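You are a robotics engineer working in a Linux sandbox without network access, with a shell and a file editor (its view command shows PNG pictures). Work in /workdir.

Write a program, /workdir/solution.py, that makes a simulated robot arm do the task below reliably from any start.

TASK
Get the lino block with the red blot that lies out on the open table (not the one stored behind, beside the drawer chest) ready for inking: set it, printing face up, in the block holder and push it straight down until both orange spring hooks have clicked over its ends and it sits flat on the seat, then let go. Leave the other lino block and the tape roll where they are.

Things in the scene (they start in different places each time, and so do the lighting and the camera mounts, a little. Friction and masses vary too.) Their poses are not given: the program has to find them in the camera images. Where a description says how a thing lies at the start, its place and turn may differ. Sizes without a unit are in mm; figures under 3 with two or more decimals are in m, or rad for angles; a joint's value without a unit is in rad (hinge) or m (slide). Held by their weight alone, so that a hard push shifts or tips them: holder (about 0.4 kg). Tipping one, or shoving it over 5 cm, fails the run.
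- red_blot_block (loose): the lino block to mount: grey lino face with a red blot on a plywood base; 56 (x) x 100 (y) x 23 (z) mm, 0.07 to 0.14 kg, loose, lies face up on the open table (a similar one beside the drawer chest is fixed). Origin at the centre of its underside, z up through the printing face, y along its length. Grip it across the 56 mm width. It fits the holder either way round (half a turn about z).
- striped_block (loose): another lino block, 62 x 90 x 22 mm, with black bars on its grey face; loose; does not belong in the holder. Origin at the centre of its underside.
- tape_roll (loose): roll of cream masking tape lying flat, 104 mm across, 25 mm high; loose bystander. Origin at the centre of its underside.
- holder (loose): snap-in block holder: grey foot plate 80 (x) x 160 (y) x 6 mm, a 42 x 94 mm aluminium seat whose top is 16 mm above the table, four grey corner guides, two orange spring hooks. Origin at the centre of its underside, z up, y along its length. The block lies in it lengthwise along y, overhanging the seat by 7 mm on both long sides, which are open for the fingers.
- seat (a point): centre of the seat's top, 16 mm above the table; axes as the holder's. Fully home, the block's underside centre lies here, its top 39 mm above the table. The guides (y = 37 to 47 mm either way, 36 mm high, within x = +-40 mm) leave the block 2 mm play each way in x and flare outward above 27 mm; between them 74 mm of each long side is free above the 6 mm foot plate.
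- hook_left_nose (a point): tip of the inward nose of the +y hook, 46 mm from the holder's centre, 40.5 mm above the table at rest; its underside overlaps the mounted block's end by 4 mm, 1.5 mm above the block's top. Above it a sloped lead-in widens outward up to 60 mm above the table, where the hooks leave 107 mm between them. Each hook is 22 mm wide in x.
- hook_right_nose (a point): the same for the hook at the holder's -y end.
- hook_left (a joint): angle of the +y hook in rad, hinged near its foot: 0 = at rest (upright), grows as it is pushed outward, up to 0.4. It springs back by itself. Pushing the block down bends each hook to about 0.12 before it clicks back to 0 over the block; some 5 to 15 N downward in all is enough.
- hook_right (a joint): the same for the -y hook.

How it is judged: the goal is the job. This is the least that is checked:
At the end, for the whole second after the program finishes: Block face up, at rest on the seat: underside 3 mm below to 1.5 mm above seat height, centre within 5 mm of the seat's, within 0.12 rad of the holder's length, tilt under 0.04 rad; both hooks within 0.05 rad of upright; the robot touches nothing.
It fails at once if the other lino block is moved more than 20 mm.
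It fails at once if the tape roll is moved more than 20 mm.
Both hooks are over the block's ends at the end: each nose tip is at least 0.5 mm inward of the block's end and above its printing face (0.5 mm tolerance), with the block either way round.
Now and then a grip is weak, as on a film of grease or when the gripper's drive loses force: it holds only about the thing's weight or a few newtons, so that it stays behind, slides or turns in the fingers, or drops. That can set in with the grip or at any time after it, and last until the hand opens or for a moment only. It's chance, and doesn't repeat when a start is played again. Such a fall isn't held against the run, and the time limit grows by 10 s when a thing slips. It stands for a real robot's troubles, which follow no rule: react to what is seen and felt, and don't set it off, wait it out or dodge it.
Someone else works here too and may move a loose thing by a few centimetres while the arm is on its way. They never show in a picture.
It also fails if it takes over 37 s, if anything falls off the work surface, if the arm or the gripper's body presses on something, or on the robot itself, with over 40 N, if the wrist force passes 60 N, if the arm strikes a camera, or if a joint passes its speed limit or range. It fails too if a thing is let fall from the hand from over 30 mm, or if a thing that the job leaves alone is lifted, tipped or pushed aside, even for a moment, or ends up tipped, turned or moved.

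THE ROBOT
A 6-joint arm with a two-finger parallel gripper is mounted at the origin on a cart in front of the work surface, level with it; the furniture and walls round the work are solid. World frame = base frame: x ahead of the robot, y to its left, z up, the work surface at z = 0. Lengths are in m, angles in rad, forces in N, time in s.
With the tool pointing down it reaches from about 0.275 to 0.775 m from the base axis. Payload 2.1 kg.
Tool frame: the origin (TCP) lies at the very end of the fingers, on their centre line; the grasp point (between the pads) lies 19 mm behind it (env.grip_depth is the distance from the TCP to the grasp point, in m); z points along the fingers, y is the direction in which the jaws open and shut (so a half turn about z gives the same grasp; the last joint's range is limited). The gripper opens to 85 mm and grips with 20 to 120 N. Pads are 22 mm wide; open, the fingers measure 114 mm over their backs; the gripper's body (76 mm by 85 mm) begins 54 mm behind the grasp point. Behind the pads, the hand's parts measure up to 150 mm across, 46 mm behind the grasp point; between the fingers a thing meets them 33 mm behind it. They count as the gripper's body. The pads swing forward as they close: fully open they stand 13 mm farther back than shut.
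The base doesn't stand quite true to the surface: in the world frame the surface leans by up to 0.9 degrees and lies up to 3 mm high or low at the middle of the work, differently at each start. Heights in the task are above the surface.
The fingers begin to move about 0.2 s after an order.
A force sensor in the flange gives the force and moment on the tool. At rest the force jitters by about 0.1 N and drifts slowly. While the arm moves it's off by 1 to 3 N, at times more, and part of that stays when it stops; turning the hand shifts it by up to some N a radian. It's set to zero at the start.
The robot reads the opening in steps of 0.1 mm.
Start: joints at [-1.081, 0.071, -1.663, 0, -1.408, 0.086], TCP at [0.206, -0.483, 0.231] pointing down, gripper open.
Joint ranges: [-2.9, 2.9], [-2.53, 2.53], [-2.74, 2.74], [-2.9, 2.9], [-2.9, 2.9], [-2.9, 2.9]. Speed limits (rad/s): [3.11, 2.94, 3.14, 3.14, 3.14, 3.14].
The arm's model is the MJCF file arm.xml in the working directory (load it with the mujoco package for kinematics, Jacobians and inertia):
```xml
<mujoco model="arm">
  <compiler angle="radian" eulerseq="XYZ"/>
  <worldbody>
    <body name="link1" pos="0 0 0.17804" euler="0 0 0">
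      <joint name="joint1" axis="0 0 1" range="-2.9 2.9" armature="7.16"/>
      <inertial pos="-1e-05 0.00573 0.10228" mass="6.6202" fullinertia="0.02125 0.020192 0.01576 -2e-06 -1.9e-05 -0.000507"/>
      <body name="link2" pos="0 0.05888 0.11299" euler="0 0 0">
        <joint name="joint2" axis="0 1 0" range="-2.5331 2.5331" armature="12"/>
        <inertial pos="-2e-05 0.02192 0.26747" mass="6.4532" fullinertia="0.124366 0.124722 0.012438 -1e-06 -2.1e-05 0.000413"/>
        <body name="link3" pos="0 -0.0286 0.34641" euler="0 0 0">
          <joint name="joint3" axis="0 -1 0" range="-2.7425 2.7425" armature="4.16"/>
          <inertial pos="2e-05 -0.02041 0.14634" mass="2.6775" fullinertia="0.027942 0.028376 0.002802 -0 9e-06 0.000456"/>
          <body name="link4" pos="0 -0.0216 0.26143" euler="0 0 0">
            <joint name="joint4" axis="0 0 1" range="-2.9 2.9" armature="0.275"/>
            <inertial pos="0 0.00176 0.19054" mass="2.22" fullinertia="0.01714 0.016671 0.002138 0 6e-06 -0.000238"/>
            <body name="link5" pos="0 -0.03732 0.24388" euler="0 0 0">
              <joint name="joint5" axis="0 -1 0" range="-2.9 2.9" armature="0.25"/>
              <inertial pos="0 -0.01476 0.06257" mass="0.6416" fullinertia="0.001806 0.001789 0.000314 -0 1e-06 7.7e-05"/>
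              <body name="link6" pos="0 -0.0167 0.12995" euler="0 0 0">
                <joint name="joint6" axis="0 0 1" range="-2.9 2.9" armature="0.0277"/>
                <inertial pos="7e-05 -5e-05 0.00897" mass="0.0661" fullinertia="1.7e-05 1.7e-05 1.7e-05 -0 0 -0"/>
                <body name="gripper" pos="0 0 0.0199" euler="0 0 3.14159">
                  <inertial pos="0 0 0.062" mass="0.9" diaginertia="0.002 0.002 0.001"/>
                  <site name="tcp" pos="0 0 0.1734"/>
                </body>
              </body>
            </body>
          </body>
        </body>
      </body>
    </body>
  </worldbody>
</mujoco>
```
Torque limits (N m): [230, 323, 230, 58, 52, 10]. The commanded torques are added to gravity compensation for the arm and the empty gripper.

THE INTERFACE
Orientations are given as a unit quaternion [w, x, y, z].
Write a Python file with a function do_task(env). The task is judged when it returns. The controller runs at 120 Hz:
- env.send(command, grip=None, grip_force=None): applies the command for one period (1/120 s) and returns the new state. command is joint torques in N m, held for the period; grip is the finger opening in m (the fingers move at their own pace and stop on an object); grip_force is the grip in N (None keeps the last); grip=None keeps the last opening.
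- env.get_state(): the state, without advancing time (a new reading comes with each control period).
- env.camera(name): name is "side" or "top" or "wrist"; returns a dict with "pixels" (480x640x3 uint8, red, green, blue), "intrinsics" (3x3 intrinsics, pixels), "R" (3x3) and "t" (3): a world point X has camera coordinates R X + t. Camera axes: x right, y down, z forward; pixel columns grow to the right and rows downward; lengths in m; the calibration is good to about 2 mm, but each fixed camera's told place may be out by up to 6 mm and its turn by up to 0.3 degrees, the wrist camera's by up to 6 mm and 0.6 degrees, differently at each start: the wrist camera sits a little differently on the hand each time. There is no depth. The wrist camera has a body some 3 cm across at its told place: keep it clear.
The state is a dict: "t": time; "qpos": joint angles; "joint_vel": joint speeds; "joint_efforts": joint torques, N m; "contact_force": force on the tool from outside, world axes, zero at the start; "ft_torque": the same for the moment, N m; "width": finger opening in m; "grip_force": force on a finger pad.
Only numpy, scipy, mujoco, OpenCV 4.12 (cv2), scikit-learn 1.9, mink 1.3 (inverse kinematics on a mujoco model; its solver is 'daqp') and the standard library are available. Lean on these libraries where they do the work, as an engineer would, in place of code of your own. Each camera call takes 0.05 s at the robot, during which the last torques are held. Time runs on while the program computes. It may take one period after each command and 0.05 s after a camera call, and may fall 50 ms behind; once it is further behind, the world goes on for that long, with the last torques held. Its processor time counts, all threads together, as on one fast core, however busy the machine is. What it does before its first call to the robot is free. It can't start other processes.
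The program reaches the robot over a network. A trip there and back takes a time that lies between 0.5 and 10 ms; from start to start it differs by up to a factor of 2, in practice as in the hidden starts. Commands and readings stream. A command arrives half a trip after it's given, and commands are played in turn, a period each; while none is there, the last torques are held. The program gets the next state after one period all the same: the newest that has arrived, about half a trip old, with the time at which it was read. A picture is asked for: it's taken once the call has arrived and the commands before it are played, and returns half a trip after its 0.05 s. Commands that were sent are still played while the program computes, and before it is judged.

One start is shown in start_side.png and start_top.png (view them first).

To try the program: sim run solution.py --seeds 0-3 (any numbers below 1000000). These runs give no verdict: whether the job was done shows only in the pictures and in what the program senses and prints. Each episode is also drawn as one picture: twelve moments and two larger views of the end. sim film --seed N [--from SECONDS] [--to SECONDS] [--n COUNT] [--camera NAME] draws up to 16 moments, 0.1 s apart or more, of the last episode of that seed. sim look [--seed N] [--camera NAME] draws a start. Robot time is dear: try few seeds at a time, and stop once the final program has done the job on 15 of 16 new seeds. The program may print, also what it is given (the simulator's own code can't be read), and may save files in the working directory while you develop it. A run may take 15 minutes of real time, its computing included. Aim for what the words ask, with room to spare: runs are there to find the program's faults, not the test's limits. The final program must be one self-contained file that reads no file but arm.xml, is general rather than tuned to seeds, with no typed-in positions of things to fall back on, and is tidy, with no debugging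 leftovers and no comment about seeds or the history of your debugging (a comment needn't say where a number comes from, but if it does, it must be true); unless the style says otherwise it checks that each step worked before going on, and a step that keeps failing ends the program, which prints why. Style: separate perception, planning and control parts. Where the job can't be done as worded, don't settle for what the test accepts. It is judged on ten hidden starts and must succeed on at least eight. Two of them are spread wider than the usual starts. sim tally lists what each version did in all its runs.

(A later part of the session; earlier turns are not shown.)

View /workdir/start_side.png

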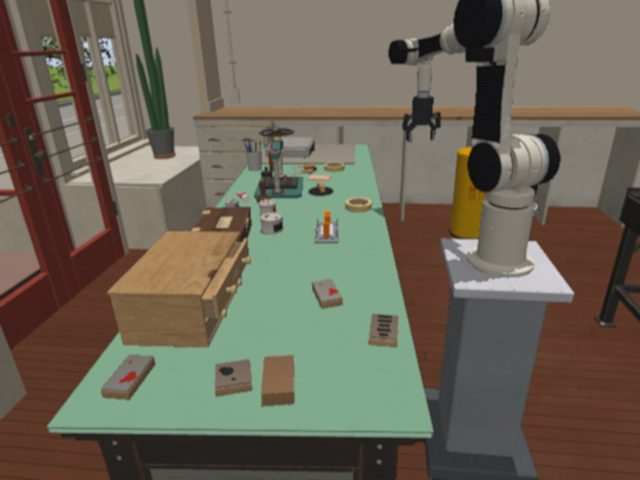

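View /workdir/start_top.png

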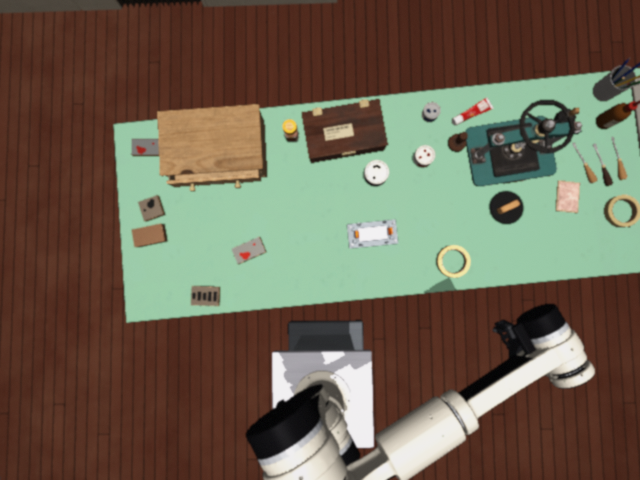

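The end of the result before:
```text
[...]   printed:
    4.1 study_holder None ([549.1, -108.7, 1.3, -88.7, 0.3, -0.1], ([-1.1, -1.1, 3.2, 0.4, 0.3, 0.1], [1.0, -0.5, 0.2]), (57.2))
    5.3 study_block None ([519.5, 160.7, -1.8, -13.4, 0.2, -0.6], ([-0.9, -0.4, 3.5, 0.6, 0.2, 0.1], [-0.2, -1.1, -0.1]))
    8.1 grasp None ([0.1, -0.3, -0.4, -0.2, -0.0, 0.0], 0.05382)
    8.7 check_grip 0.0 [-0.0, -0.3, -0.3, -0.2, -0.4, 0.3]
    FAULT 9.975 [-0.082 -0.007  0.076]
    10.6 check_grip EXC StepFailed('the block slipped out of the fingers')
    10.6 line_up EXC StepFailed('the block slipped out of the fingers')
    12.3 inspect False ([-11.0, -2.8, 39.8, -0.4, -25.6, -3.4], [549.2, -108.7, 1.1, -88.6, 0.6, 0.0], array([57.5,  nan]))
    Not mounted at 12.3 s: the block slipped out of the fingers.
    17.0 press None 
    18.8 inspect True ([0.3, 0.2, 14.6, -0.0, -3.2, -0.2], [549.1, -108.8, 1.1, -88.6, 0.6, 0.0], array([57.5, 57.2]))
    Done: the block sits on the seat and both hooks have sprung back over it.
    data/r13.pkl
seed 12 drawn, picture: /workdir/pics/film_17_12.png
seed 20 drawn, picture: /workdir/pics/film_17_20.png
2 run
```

```bash
cd /workdir; sim film --seed 31 --from 9.5 --to 10.3 --n 6 --camera side; python dev/show.py 12 8; cp m.png m2.png; python dev/show.py 9; python - <<'E'
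import sys; sys.path.insert(0,'dev')
from off3 import *
L=np.array(pickle.load(open('data/r9.pkl','rb'))['log'])
for l in L[-100::8]: print(l[0],f(M.tool(l[1:7])),l[13:16])
E
```

View /workdir/pics/film_13_31.png

View /workdir/m2.png

```text
picture: /workdir/pics/part_0_31.png
9.425 [581.46 362.8   79.46 -50.63   0.03  -0.44] [-0.38  0.17 -0.41]
9.4917 [581.42 362.79  80.26 -50.62   0.03  -0.43] [-0.86  0.02 -1.2 ]
9.5583 [581.54 362.58  80.27 -50.64   0.03  -0.43] [-0.98  0.55 -1.25]
9.625 [582.44 360.77  80.33 -50.77   0.03  -0.43] [-0.68  0.97 -1.49]
9.6917 [584.52 356.1   80.35 -51.08   0.03  -0.4 ] [-1.56  2.28 -1.79]
9.7583 [588.25 347.93  80.26 -51.77   0.03  -0.4 ] [-1.01  1.22 -1.55]
9.825 [593.7  335.75  80.19 -52.81   0.03  -0.41] [ 0.51  0.82 -0.32]
9.8917 [600.62 319.27  80.08 -54.19   0.03  -0.41] [ 0.03  1.66 -1.82]
9.9583 [608.66 298.46  79.95 -55.92   0.03  -0.41] [-0.66  0.46 -1.85]
10.025 [617.17 273.64  79.86 -57.98   0.01  -0.39] [-7.33  3.97  0.54]
10.0917 [624.81 245.52  79.52 -60.4   -0.14  -0.27] [-1.36  1.07 -0.49]
10.1583 [628.33 219.25  78.63 -61.44  -1.16  -0.05] [-18.11   8.35   6.33]
10.225 [628.77 183.62  78.12 -64.13  -1.37   1.11] [-44.23   8.15   8.76]
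```

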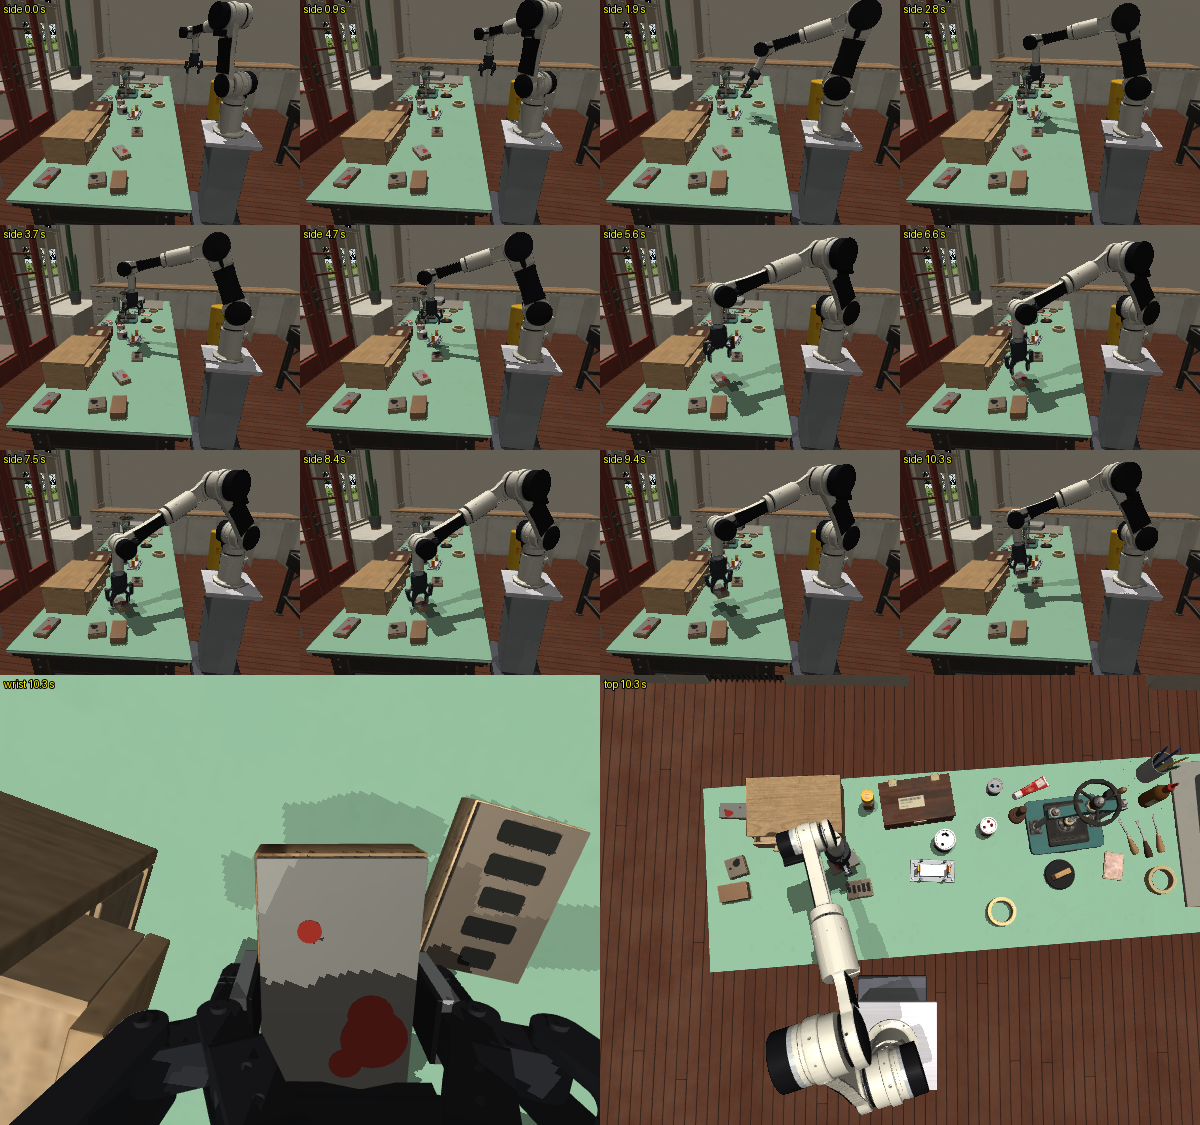

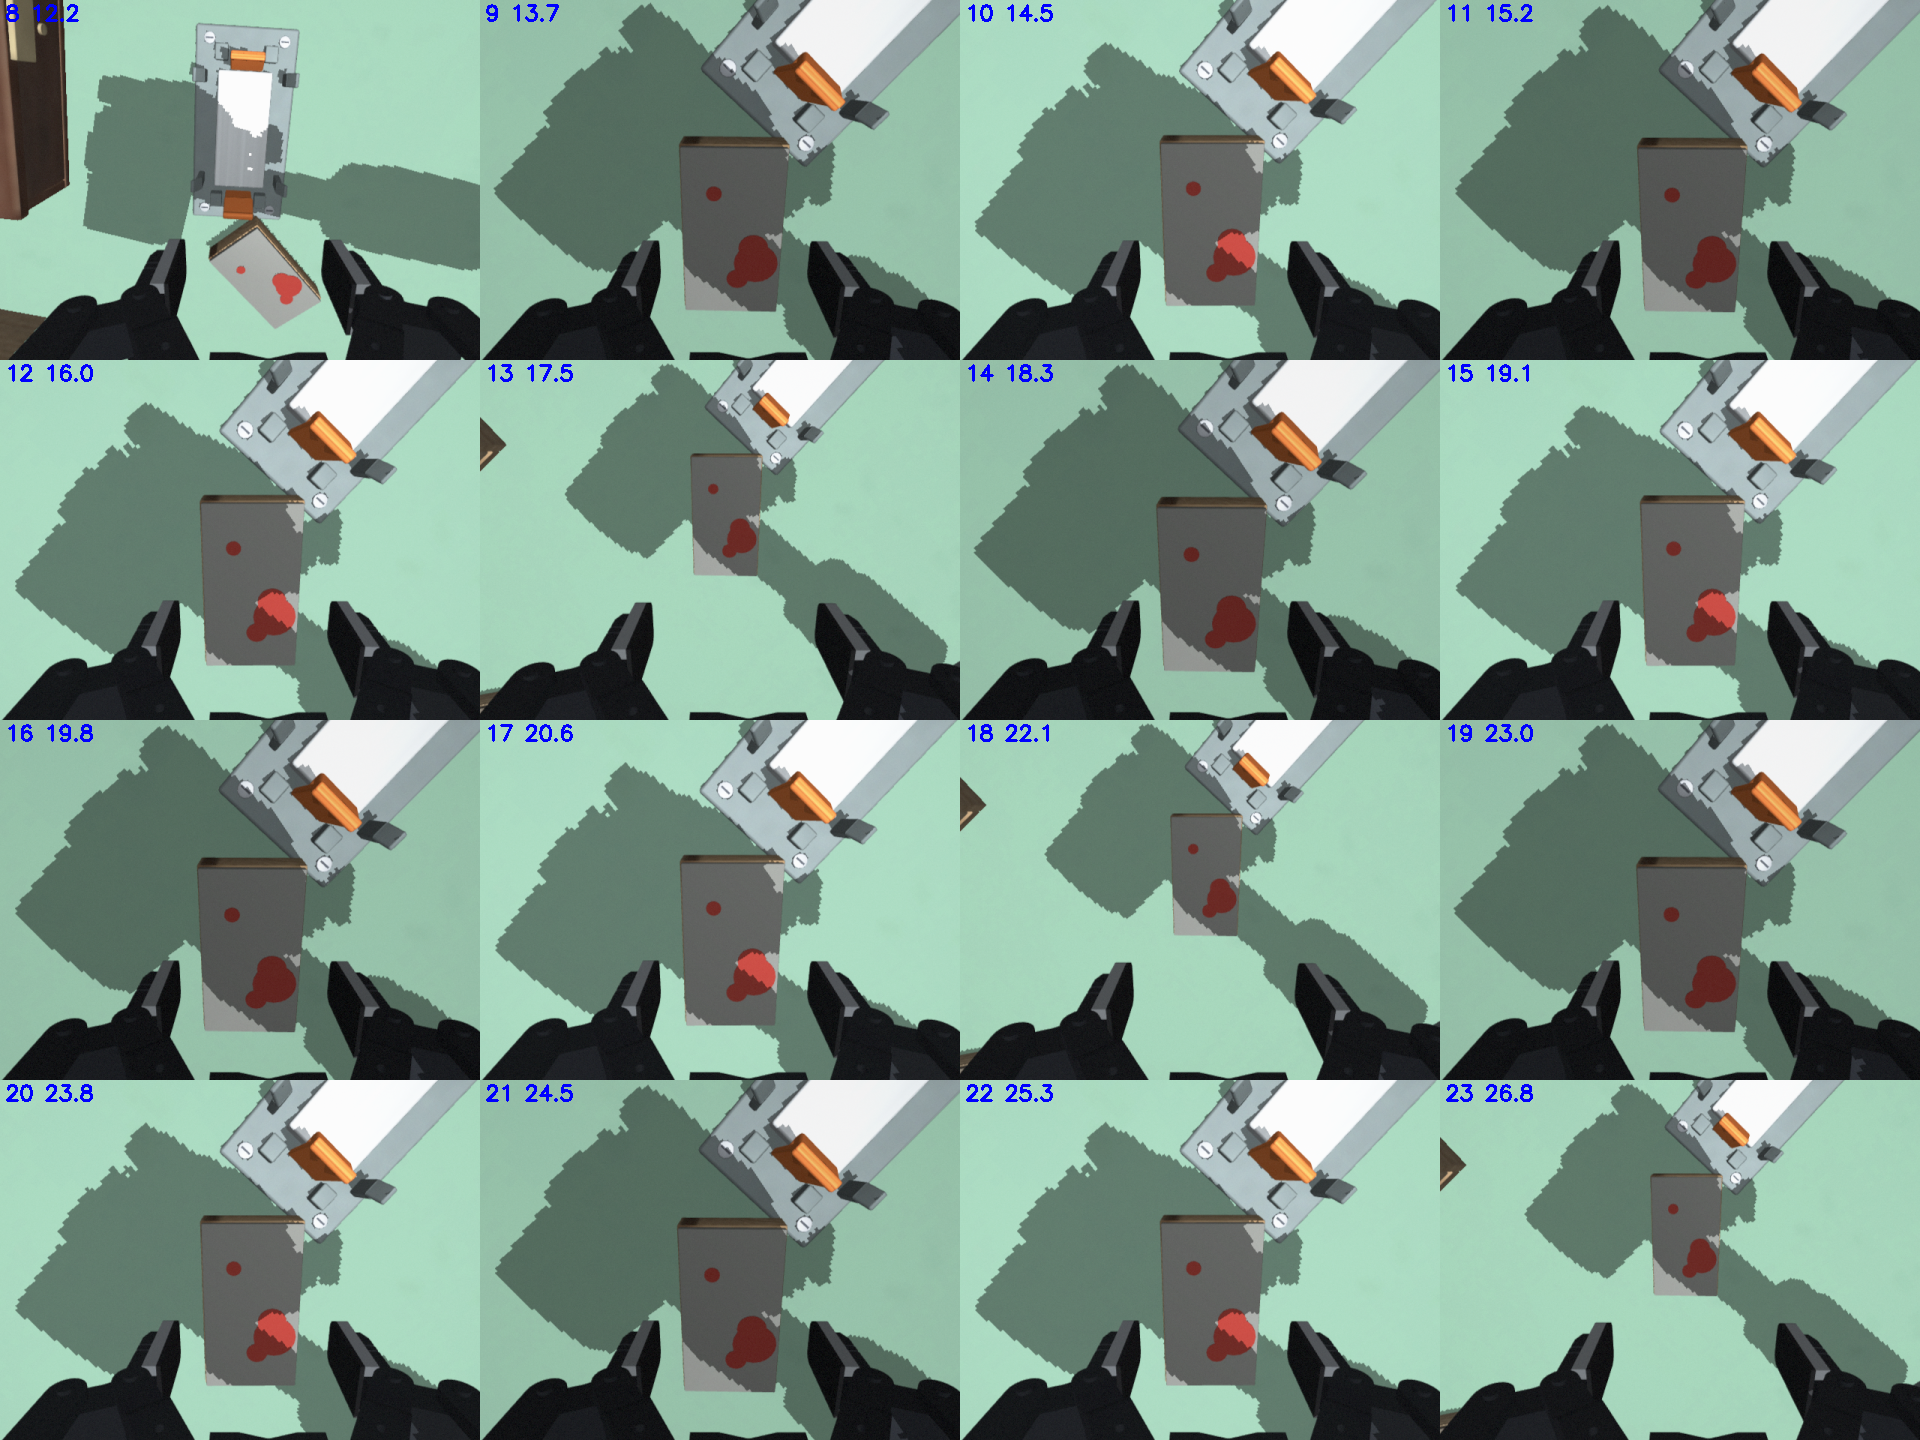

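```bash
cd /workdir; python - <<'E'
import sys; sys.path.insert(0,'dev')
from off3 import *
for n,ii in ((12,(5,6,9,10,11,12)),(11,(5,6,9,10,11)),(10,(5,6,7))):
    P,S,V,h,b=load(n)
    for i in ii:
        v=V(i); T=M.tool(P[i]['s']['qpos'])@POINT_DOWN; B=S.track_block(v,S.laid_flat(T)); B=same_end(B,T)
        print(n,i,f(relative(S.laid_flat(B),B))[[2,4,5]],f(relative(T,B)),f(relative(S.laid_flat(B),plan_grasp(v,S.laid_flat(B))))[0])
P,S,V,h,b=load(11)
P2=pickle.load(open('data/r10.pkl','rb'))['pics']
cv2.imwrite('m.png',np.vstack([np.hstack([P[i]['pixels'] for i in (4,5,9)]),np.hstack([P2[i]['pixels'] for i in (4,5,6)])])[...,::-1])
# triangulate a knob and the chest corner from two wrist views
pics,L=pickle.load(open('data/p1_0.pkl','rb')); a=[p for p in pics if p['tag']=='b0'][0]; c=pickle.load(open('data/r0.pkl','rb'))['pics'][4]
Pm=lambda p:p['intrinsics']@np.c_[p['R'],p['t']]
X=cv2.triangulatePoints(Pm(a),Pm(c),np.array([[535.],[253]]),np.array([[62.],[266]])); print(X[:3,0]/X[3]*1e3)
E
```

View /workdir/m.png

```text
12 5 [-0.17 -0.1  -0.01] [ -0.12   0.65 -39.83   0.06  -0.11   0.01] 2.9761188404923726e-18
12 6 [ 0.54 -0.09  0.24] [ 0.21 -0.02  0.24 -0.03 -0.11  0.25] 2.974509373940158e-18
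12 9 [ 3.29  2.65 -1.69] [  0.7   -0.7  -36.61  -0.28   2.64  -1.7 ] 9.76984136822654e-19
12 10 [ 2.72  2.4  -1.85] [ -0.21   0.03 -43.47   0.06  -0.22  -0.2 ] 3.282840555028855e-14
12 11 [ 3.38  2.7  -1.68] [  0.17   0.1  -36.61  -0.01   2.66  -1.7 ] 0.0
12 12 [ 2.66  2.37 -1.87] [ -0.17  -0.06 -43.64   0.09  -0.26  -0.22] 9.831103427350668e-19
11 5 [ 0.13 -0.1  -0.09] [ -0.16   0.25 -39.67  -0.01  -0.06  -0.09] -6.07339060136617e-14
11 6 [ 0.48 -0.14  0.22] [ 0.14 -0.17  0.02 -0.04 -0.12  0.2 ] 1.381417266073175e-19
11 9 [ 4.2  -2.22 -1.9 ] [ -0.07   0.39 -35.74  -0.2   -2.22  -1.91] -0.0
11 10 [ 3.59 -2.64 -1.95] [ -0.5   -0.04 -43.65   0.    -0.42  -0.04] 8.0
11 11 [ 3.86 -2.63 -2.09] [ 0.04 -0.25 -3.04 -0.04  0.03 -0.14] -3.5426920125033797e-14
10 5 [ 0.19 -0.12  0.2 ] [  0.33   0.37 -39.7   -0.04  -0.12   0.19] 0.0
10 6 [ 0.36 -0.43  0.62] [-0.21  0.56 -0.06 -0.16 -0.42  0.64] 1.114498234656793e-18
10 7 [11.68 -0.47  0.69] [-0.29  0.72 -0.21 -0.14 -0.45  0.71] -5.572513014418995e-18
[666.21 247.88 112.45]
```

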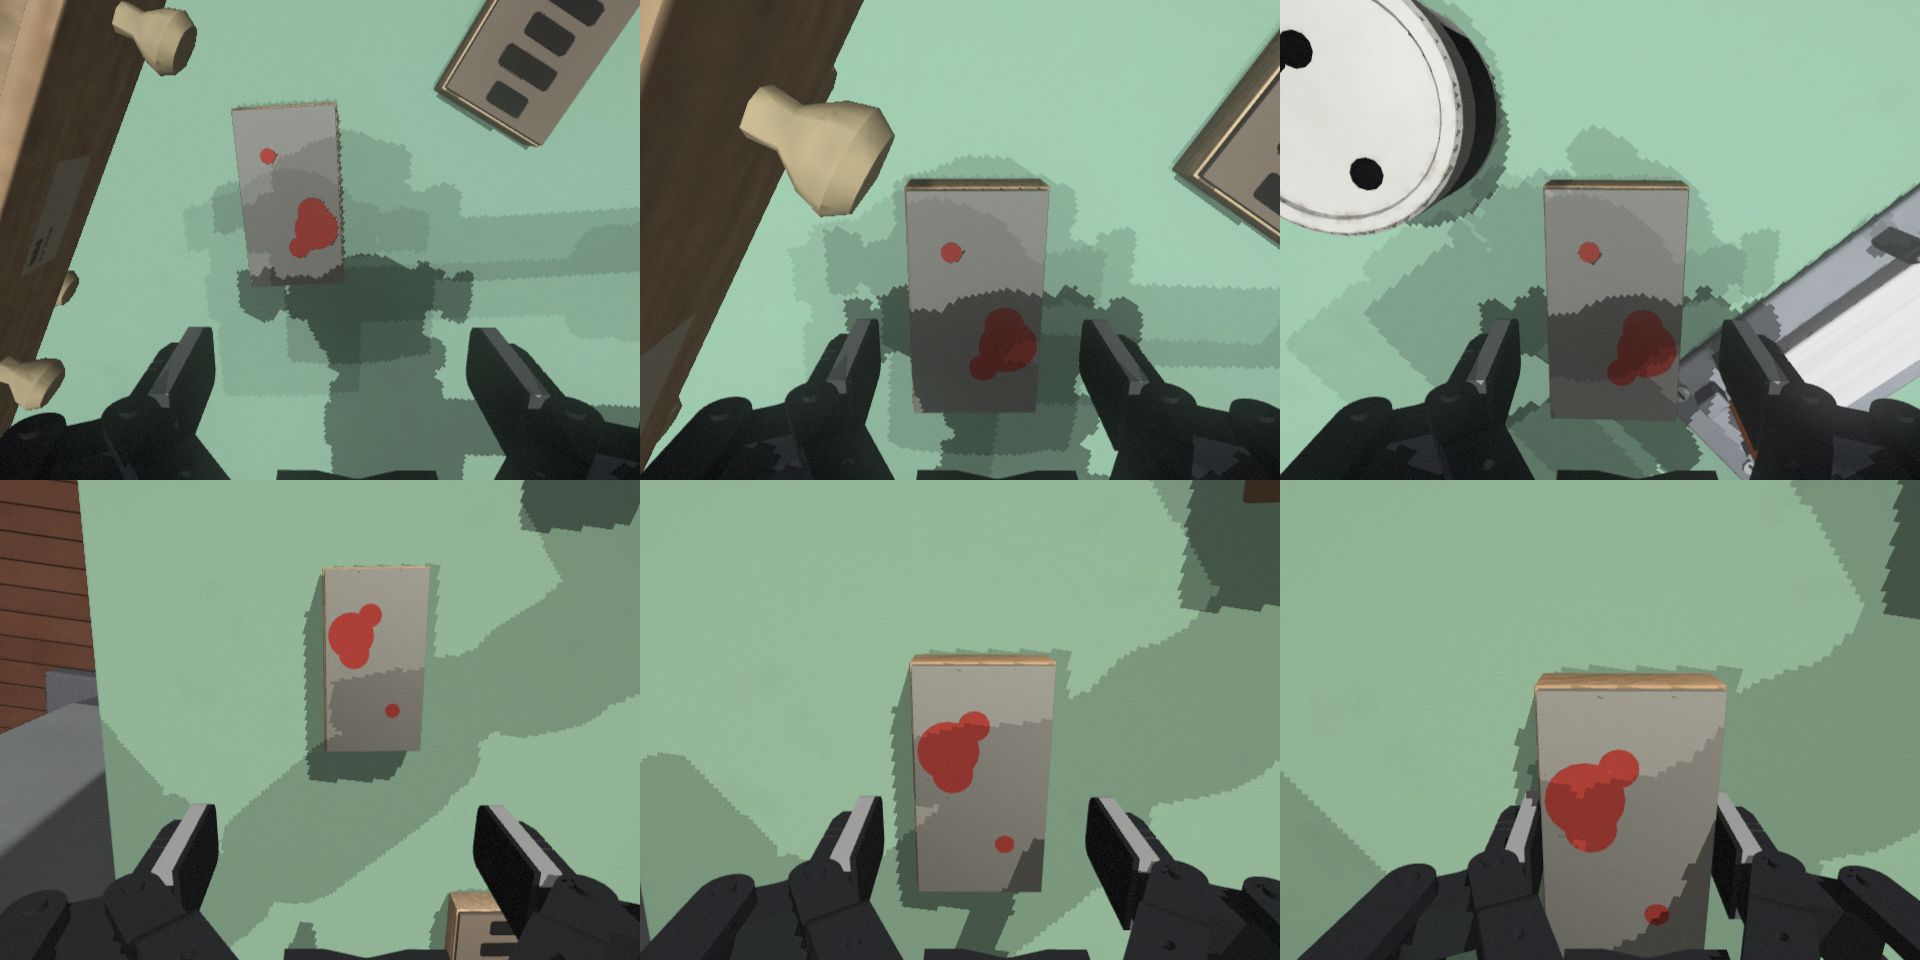

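```bash
cd /workdir; PYTHONPATH=dev python - <<'E'
from ed import edit
s=open('solution.py').read()
cut=lambda a,b:s[s.index(a):s.index(b)]
edit([
(cut("\n    def clearance_map","def hook_reach"),'''

class Obstacles:
    """Maps, from the top camera, of the distance to whatever isn't bare table.

    Large things are taken to be furniture, tall enough to meet the hand.
    """
    CELL, HALF = 0.004, 200
    FURNITURE_AREA, FURNITURE_Z = 0.018, 0.115

    def __init__(self, view, own):
        """`own` lists the (shape, pose) pairs that don't count as obstacles."""
        table = cv2.medianBlur(view.table.astype(np.uint8), 3)
        for shape, frame in own:
            x, y = shape.size / 2 + 0.012
            corners = view.project(apply(frame, box_corners((-x, x), (-y, y), (0, shape.top))))
            cv2.fillConvexPoly(table, cv2.convexHull(np.round(corners).astype(np.int32)), 1)
        contours, _ = cv2.findContours(table, cv2.RETR_EXTERNAL, cv2.CHAIN_APPROX_SIMPLE)
        top = cv2.fillConvexPoly(0 * table, cv2.convexHull(max(contours, key=cv2.contourArea)), 1)
        things = cv2.erode(top, np.ones((9, 9), np.uint8)) * (1 - table)
        _, labels, stats, _ = cv2.connectedComponentsWithStats(cv2.dilate(things, None))
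        areas = stats[:, cv2.CC_STAT_AREA] * (view.camera[2, 3] / view.intrinsics[0, 0]) ** 2
        furniture = things * (areas[labels] > self.FURNITURE_AREA)
        self.origin = view.camera[:2, 3].copy()
        self.to_anything = self.distances(view, 1 - table, 0.02)
        self.to_furniture = self.distances(view, furniture, self.FURNITURE_Z)

    def distances(self, view, mask, height):
        taken = view.rectify(mask, shift(*self.origin, height), self.HALF, self.CELL) > 0.5
        return (distance_transform_edt(~taken) - distance_transform_edt(taken)) * self.CELL

    def align(self, rough, exact):
        """Remove the top camera's error, given two poses of a thing, unless it has moved."""
        error = exact[:2, 3] - rough[:2, 3]
        if np.linalg.norm(error) < 0.014:
            self.origin += error

    def nearness(self, distances, points, margin):
        cells = (points[:, :2] - self.origin) / self.CELL + self.HALF
        room = map_coordinates(distances, cells.T[::-1], order=1, mode="nearest")
        return np.maximum(0, 1 - room / margin) ** 2

    def clutter_below(self, points):
        """0 where a block that fell at the points would land on bare table, more otherwise."""
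        return np.minimum(self.nearness(self.to_anything, points, 0.08), 1.5).mean()

    def crowding(self, tool):
        """0 where the hand is well clear of the furniture, 1 or more where it touches."""
        points = apply(tool, HAND_OUTLINE)
        return self.nearness(self.to_furniture, points[points[:, 2] < 0.2], 0.025).max(initial=0)


'''),
("""MAX_ATTEMPTS = 6
""","""# The hand's outermost points in the tool frame: knuckles, a held block's corners, the camera.
HAND_OUTLINE = np.array([(x, y, -0.065) for x in (-0.018, 0, 0.018) for y in (-0.07, 0.07)]
                        + [(x, y, 0) for x in (-0.05, 0.05) for y in (-0.028, 0.028)]
                        + [(0.09, y, -0.135) for y in (-0.02, 0.01)])

MAX_ATTEMPTS = 6
"""),
("0.003 * doubt, 0.045 * doubt","0.002 * doubt, 0.03 * doubt"),
(cut("def arc(","def same_end"),'''def tool_path(start, goal, bulge, spacing):
    """Poses along a line, or a bulging arc, turning the way the last joint's range allows."""
    swing = wrap(np.arctan2(goal[1, 3], goal[0, 3]) - np.arctan2(start[1, 3], start[0, 3]))
    spin = swing - (wrist_angle(goal) - wrist_angle(start))
    lean = rotvec_of(relative(turn(spin) @ start, goal))
    chord = goal[:3, 3] - start[:3, 3]
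    path = []
    for s in np.linspace(0, 1, 4 + int(np.linalg.norm(chord) / spacing)):
        path.append(turn(s * spin) @ start @ pose(rotvec=s * lean))
        path[-1][:3, 3] = start[:3, 3] + s * chord + 4 * s * (1 - s) * np.asarray(bulge)
    return np.array(path)


def plan_move(model, joints, goal, duration, bulge):
    knots = [joints]
    for tool in tool_path(model.tool(joints), goal, bulge, 0.05)[1:]:
        knots.append(model.solve(tool, knots[-1]))
    return timed(knots, duration)


def plan_detour(start, goal, obstacles, loaded):
    """The sideways bulge that keeps the hand off the furniture and a load over bare table."""
    across = np.cross((0, 0, 1), goal[:3, 3] - start[:3, 3])

    def cost(share):
        path = tool_path(start, goal, share * across, 0.02)
        points = path[:, :3, 3]
        return (50 * np.mean([obstacles.crowding(tool) for tool in path])
                + 50 * max(0.0, 0.32 - np.hypot(*points[:, :2].T).min())
                + loaded * obstacles.clutter_below(points) + 0.3 * share ** 2)

    return min(np.linspace(-0.4, 0.4, 9), key=cost) * across


def step_clear(tool, obstacles):
    """The tool pose, moved sideways a little if it is too near the furniture."""
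    steps = [(0.0, 0.0)] + [(r * np.cos(a), r * np.sin(a))
                            for r in (0.015, 0.03) for a in np.arange(8) * np.pi / 4]
    best = min(steps, key=lambda step: obstacles.crowding(shift(*step) @ tool) + 3 * np.hypot(*step))
    return shift(*best) @ tool


def choose_end(frame, wrist, obstacles):
    """The frame or its half turn: the one with less wrist travel and room for the camera."""
    def cost(option):
        angle = wrist_angle(option)
        return (abs(angle - wrist) + 8 * obstacles.crowding(option @ POINT_DOWN)
                + 10 * max(0.0, abs(angle) - 2.3) + 1000 * (abs(angle) > WRIST_RANGE))
    return min((frame, frame @ turn(np.pi)), key=cost)


'''),
(cut("def plan_grasp","def between_hooks"),'''def plan_flat_grasp(view, block, obstacles):
    """Tool poses above and at a grip as central and upright as the room round the block allows."""
    def grasp(x, lean):
        return block @ pose((x, 0, 0.008 * abs(lean)), (0, lean, 0)) @ POINT_DOWN

    def cost(option):
        x, lean = option
        under_fingers = max(
            covered_share(view, block @ shift(z=BLOCK[2]), (x - 0.014, x + 0.014),
                          (side * 0.034, side * (OPENING / 2 + 0.016))) for side in (-1, 1))
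        return (under_fingers + max(0.0, obstacles.crowding(grasp(x, lean)) - 0.3)
                + 4 * abs(x) + 0.4 * abs(lean))

    options = [(0, 0)] + [(side * x, side * lean) for side in (-1, 1)
                          for x, lean in ((0.008, 0), (0.016, 0), (0.012, 0.25))]
    best = grasp(*min(options, key=cost))
    return shift(z=APPROACH) @ best, best


def plan_tilted_grasp(block, table_height):
    """Tool poses above and at a grip on a block that rests on something other than the table."""
    grasp = limit_tilt(block @ shift(z=0.003) @ POINT_DOWN)
    grasp[:2, 3] += (apply(block, (0, 0, 0.012)) - apply(grasp, (0, 0, -0.009)))[:2]
    grasp[2, 3] = max(grasp[2, 3], table_height + 0.045 * abs(grasp[2, 1]))
    return grasp @ shift(z=-APPROACH), grasp


'''),
("OPENING = 0.070\nREL","APPROACH = 0.04                      # TCP above the grip, for the last look\nOPENING = 0.070\nREL"),
("        self.low_clearance = self.high_clearance = None\n","        self.obstacles = self.last_view = None\n"),
("self.just_pressed = self.latched = False","self.airborne = self.just_pressed = self.latched = False"),
("""        return self.scene.wrist_view(shot, self.arm.tool, self.arm.width)
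""","""        self.last_view = self.scene.wrist_view(shot, self.arm.tool, self.arm.width)
        return self.last_view
"""),
("""self.high_clearance)

""",'''self.obstacles)

    def travel(self, goal):
        """Move the empty hand to a pose high above the table, or as near as is safe."""
        goal = step_clear(goal, self.obstacles)
        self.arm.move(goal, 0.5, bulge=plan_detour(self.arm.tool, goal, self.obstacles, False))

'''),
(cut("                own = [(BLOCK","                return\n        missing"),"""                self.obstacles = Obstacles(self.scene.overhead, [(BLOCK_SHAPE, self.block),
                                                                 (HOLDER_SHAPE, self.holder)])
"""),
("self.arm.move(self.home, 1.0)","self.travel(self.home)"),
("""            self.holder, looks = self.facing(self.holder), []
""","""            self.holder = rough = self.facing(self.holder)
            looks = []
"""),
("self.arm.move(tool, 0.6)","self.travel(tool)"),
("""                    self.holder = holder
""","""                    self.holder = holder
                    self.obstacles.align(rough, holder)
"""),
("self.arm.move(viewpoint(self.block, 0.11), 0.6)","self.travel(viewpoint(self.block, 0.11))"),
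("self.arm.move(viewpoint(self.facing(self.block), height or LOOK_Z), 0.5)","self.travel(viewpoint(self.facing(self.block), height or LOOK_Z))"),
(cut("    def reach_around_block","    def grasp(self)"),'''    def plan_grasp(self, block):
        if self.scene.lies_flat(block):
            return plan_flat_grasp(self.last_view, block, self.obstacles)
        return plan_tilted_grasp(block, self.scene.laid_flat(block)[2, 3])

    def reach_around_block(self):
        """Bring the open fingers down on both sides of the block, following it if it moves."""
        self.arm.order_opening(OPENING)
        block = self.facing(self.block)
        for _ in range(4):
            above, _ = self.plan_grasp(block)
            height = self.arm.tool[2, 3]
            if not close_to(at_height(above, height), self.arm.tool, 0.055, 0.4):
                if height < 0.08:
                    self.arm.move(at_height(self.arm.tool, 0.09), 0.4)
                self.travel(at_height(above, max(0.09, above[2, 3])))
            tight = self.obstacles.crowding(above) > 0.3
            if not self.arm.move(above, 1.8 if tight else 0.6, self.arm.force_guard(BUMP_FORCE)):
                raise StepFailed("the hand met something above the block")
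            self.arm.set_opening(OPENING)
            self.see_block(self.look())
            expected, block = block, same_end(self.block, block)
            if close_to(expected, block, 0.005, 0.08):
                if not self.arm.move(self.plan_grasp(block)[1], 1.3 if tight else 0.8,
                                     self.arm.force_guard(BUMP_FORCE)):
                    raise StepFailed("the fingers met something beside the block")
                return
            block = self.facing(block)
        raise StepFailed("the block doesn't stay in place")

'''),
("def apply(frame","def at_height(frame, height):\n    return shift(z=height - frame[2, 3]) @ frame\n\n\ndef apply(frame"),
("shift(z=self.home[2, 3] - self.arm.tool[2, 3]) @ self.arm.tool","at_height(self.arm.tool, self.home[2, 3])"),
(cut("    def set_down","    def carry_to"),""),
(cut("    def carry_over","    def line_up"),'''    def carry_over(self, place, height):
        start, goal = self.arm.tool, limit_tilt(self.tool_for(place, height))
        self.carry_to(goal, 0.6 + 2.2 * np.linalg.norm(goal[:3, 3] - start[:3, 3]),
                      plan_detour(start, goal, self.obstacles, True))

    def carry(self):
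        """Lift the block, take it to the holder and line it up above the hooks."""
        picked, below = self.arm.tool, self.scene.laid_flat(self.block)
        if self.scene.lies_flat(self.block):
            self.parking = self.block
        self.carry_to(shift(z=0.012) @ picked, 0.4)
        if self.check_grip(self.look()) > 0.004:
            self.arm.move(picked, 0.5, self.arm.force_guard(6.0))
            raise StepFailed("the block slipped as it was lifted")
        self.airborne = True
        rise = max(0.015, HOVER_Z - lower_end_height(self.block, below))
        self.carry_to(step_clear(shift(z=rise) @ self.arm.tool, self.obstacles), 0.55)
        self.holder = self.facing(self.holder)
        self.carry_over(self.holder, HOVER_Z)
        self.line_up()

    def put_back(self):
        """Return the block to where it lay and lower it until the table bears it."""
        parking = self.facing(self.parking)
        self.carry_to(at_height(self.arm.tool, LOOK_Z), 0.5)
        self.carry_over(parking, 0.1)
        goal = limit_tilt(self.tool_for(parking, -0.002))
        self.arm.move(at_height(goal, max(goal[2, 3], parking[2, 3])), 1.8,
                      self.arm.force_guard(BUMP_FORCE))
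        self.block = self.arm.tool @ self.held

'''),
("""> 0.023:
                return False""","""> 0.023:
                raise StepFailed("the block turned or slid too far in the fingers")"""),
("""0.002, 0.02):
                return True""","""0.002, 0.02):
                return"""),
("""self.arm.tool[:3, 3]))
        return False""","""self.arm.tool[:3, 3]))
        raise StepFailed("the block couldn't be lined up with the holder")"""),
("""        if move_to(min(NOSE_Z - 0.004, relative(self.holder, self.block)[2, 3]), 0.04):
""","""        entered = move_to(min(NOSE_Z - 0.004, relative(self.holder, self.block)[2, 3]), 0.04)
        self.airborne = False
        if entered:
"""),
("""    def let_go(self):
        self.held = None
""",'''    def let_go(self):
        """Open the hand, after setting the block down if nothing bears it, and back away."""
        if self.airborne and not self.arm.lost_grip():
            try:
                self.put_back()
            except StepFailed as failure:
                if not self.arm.lost_grip():
                    raise GiveUp(f"the block can't be put back: {failure}") from failure
        self.held, self.airborne = None, False
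'''),
("self.arm.move(tool @ shift(z=-max(0.02, 0.085 - tool[2, 3])), 0.6)","self.arm.move(at_height(tool, max(0.085, tool[2, 3] + 0.025)), 0.6)"),
])
E
python - <<'E'
import sys,glob; sys.path.insert(0,'dev')
from off3 import *
ims=[]
for n in (9,11,3,1,7,10):
    P,S,V,h,b=load(n); S0=Scene(); S0.overhead=S.overhead; rb,rh=S0.survey(BLOCK_SHAPE),S0.survey(HOLDER_SHAPE)
    t=time.time(); O=Obstacles(S.overhead,[(BLOCK_SHAPE,rb),(HOLDER_SHAPE,rh)]); O.align(rh,h); t1=time.time()-t
    b=choose_end(b,wrist_angle(M.tool(P[3]['s']['qpos'])),O); a,g=plan_flat_grasp(V(4),b,O); st=step_clear(shift(z=.076)@g,O); go=choose_end(h,wrist_angle(st),O)@shift(z=.076)@POINT_DOWN
    t=time.time(); bu=plan_detour(st,go,O,True); print(n,f(relative(b,g)),O.crowding(g),bu,t1,time.time()-t,(h-rh)[:2,3]*1e3)
    im=np.full((401,401,3),255,np.uint8); im[O.to_anything<0]=180; im[O.to_furniture<0]=(0,0,160); im=cv2.resize(im,None,fx=2,fy=2)
    for T in list(tool_path(st,go,bu,.02))+[g]:
        for p in apply(T,HAND_OUTLINE[:10]): cv2.circle(im,tuple((((p[:2]-O.origin)/O.CELL+200)*2).astype(int).tolist()),1,(255,0,0),-1)
    ims.append(im[:,280:600])
cv2.imwrite('m.png',np.hstack(ims))
E
```

View /workdir/m.png

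```text
9 [-0.  0.  0. -0. -0.  0.] 0.10569922532569051 [-0.16 -0.01  0.  ] 0.03534293174743652 0.02077341079711914 [-9.19 -2.43]
11 [-12.    -0.     2.    -0.    14.18   0.  ] 0.2053953920660764 [-0.16  0.02 -0.  ] 0.03499865531921387 0.021994352340698242 [1.81 5.14]
3 [ 0.  0.  0. -0.  0.  0.] 0.0 [ 0.21 -0.01  0.  ] 0.03315901756286621 0.02548074722290039 [1.6  5.54]
1 [ 0. -0.  0.  0.  0.  0.] 0.013331344354193963 [-0.04 -0.01  0.  ] 0.03282666206359863 0.013400077819824219 [ 5.78 -9.09]
7 [ 0.  0.  0. -0. -0.  0.] 0.0 [ 0. -0.  0.] 0.03684115409851074 0.011058568954467773 [-3.62  1.78]
10 [-0. -0.  0.  0.  0.  0.] 0.0 [-0.08 -0.04  0.  ] 0.0244905948638916 0.018801212310791016 [-0.42  2.08]
```

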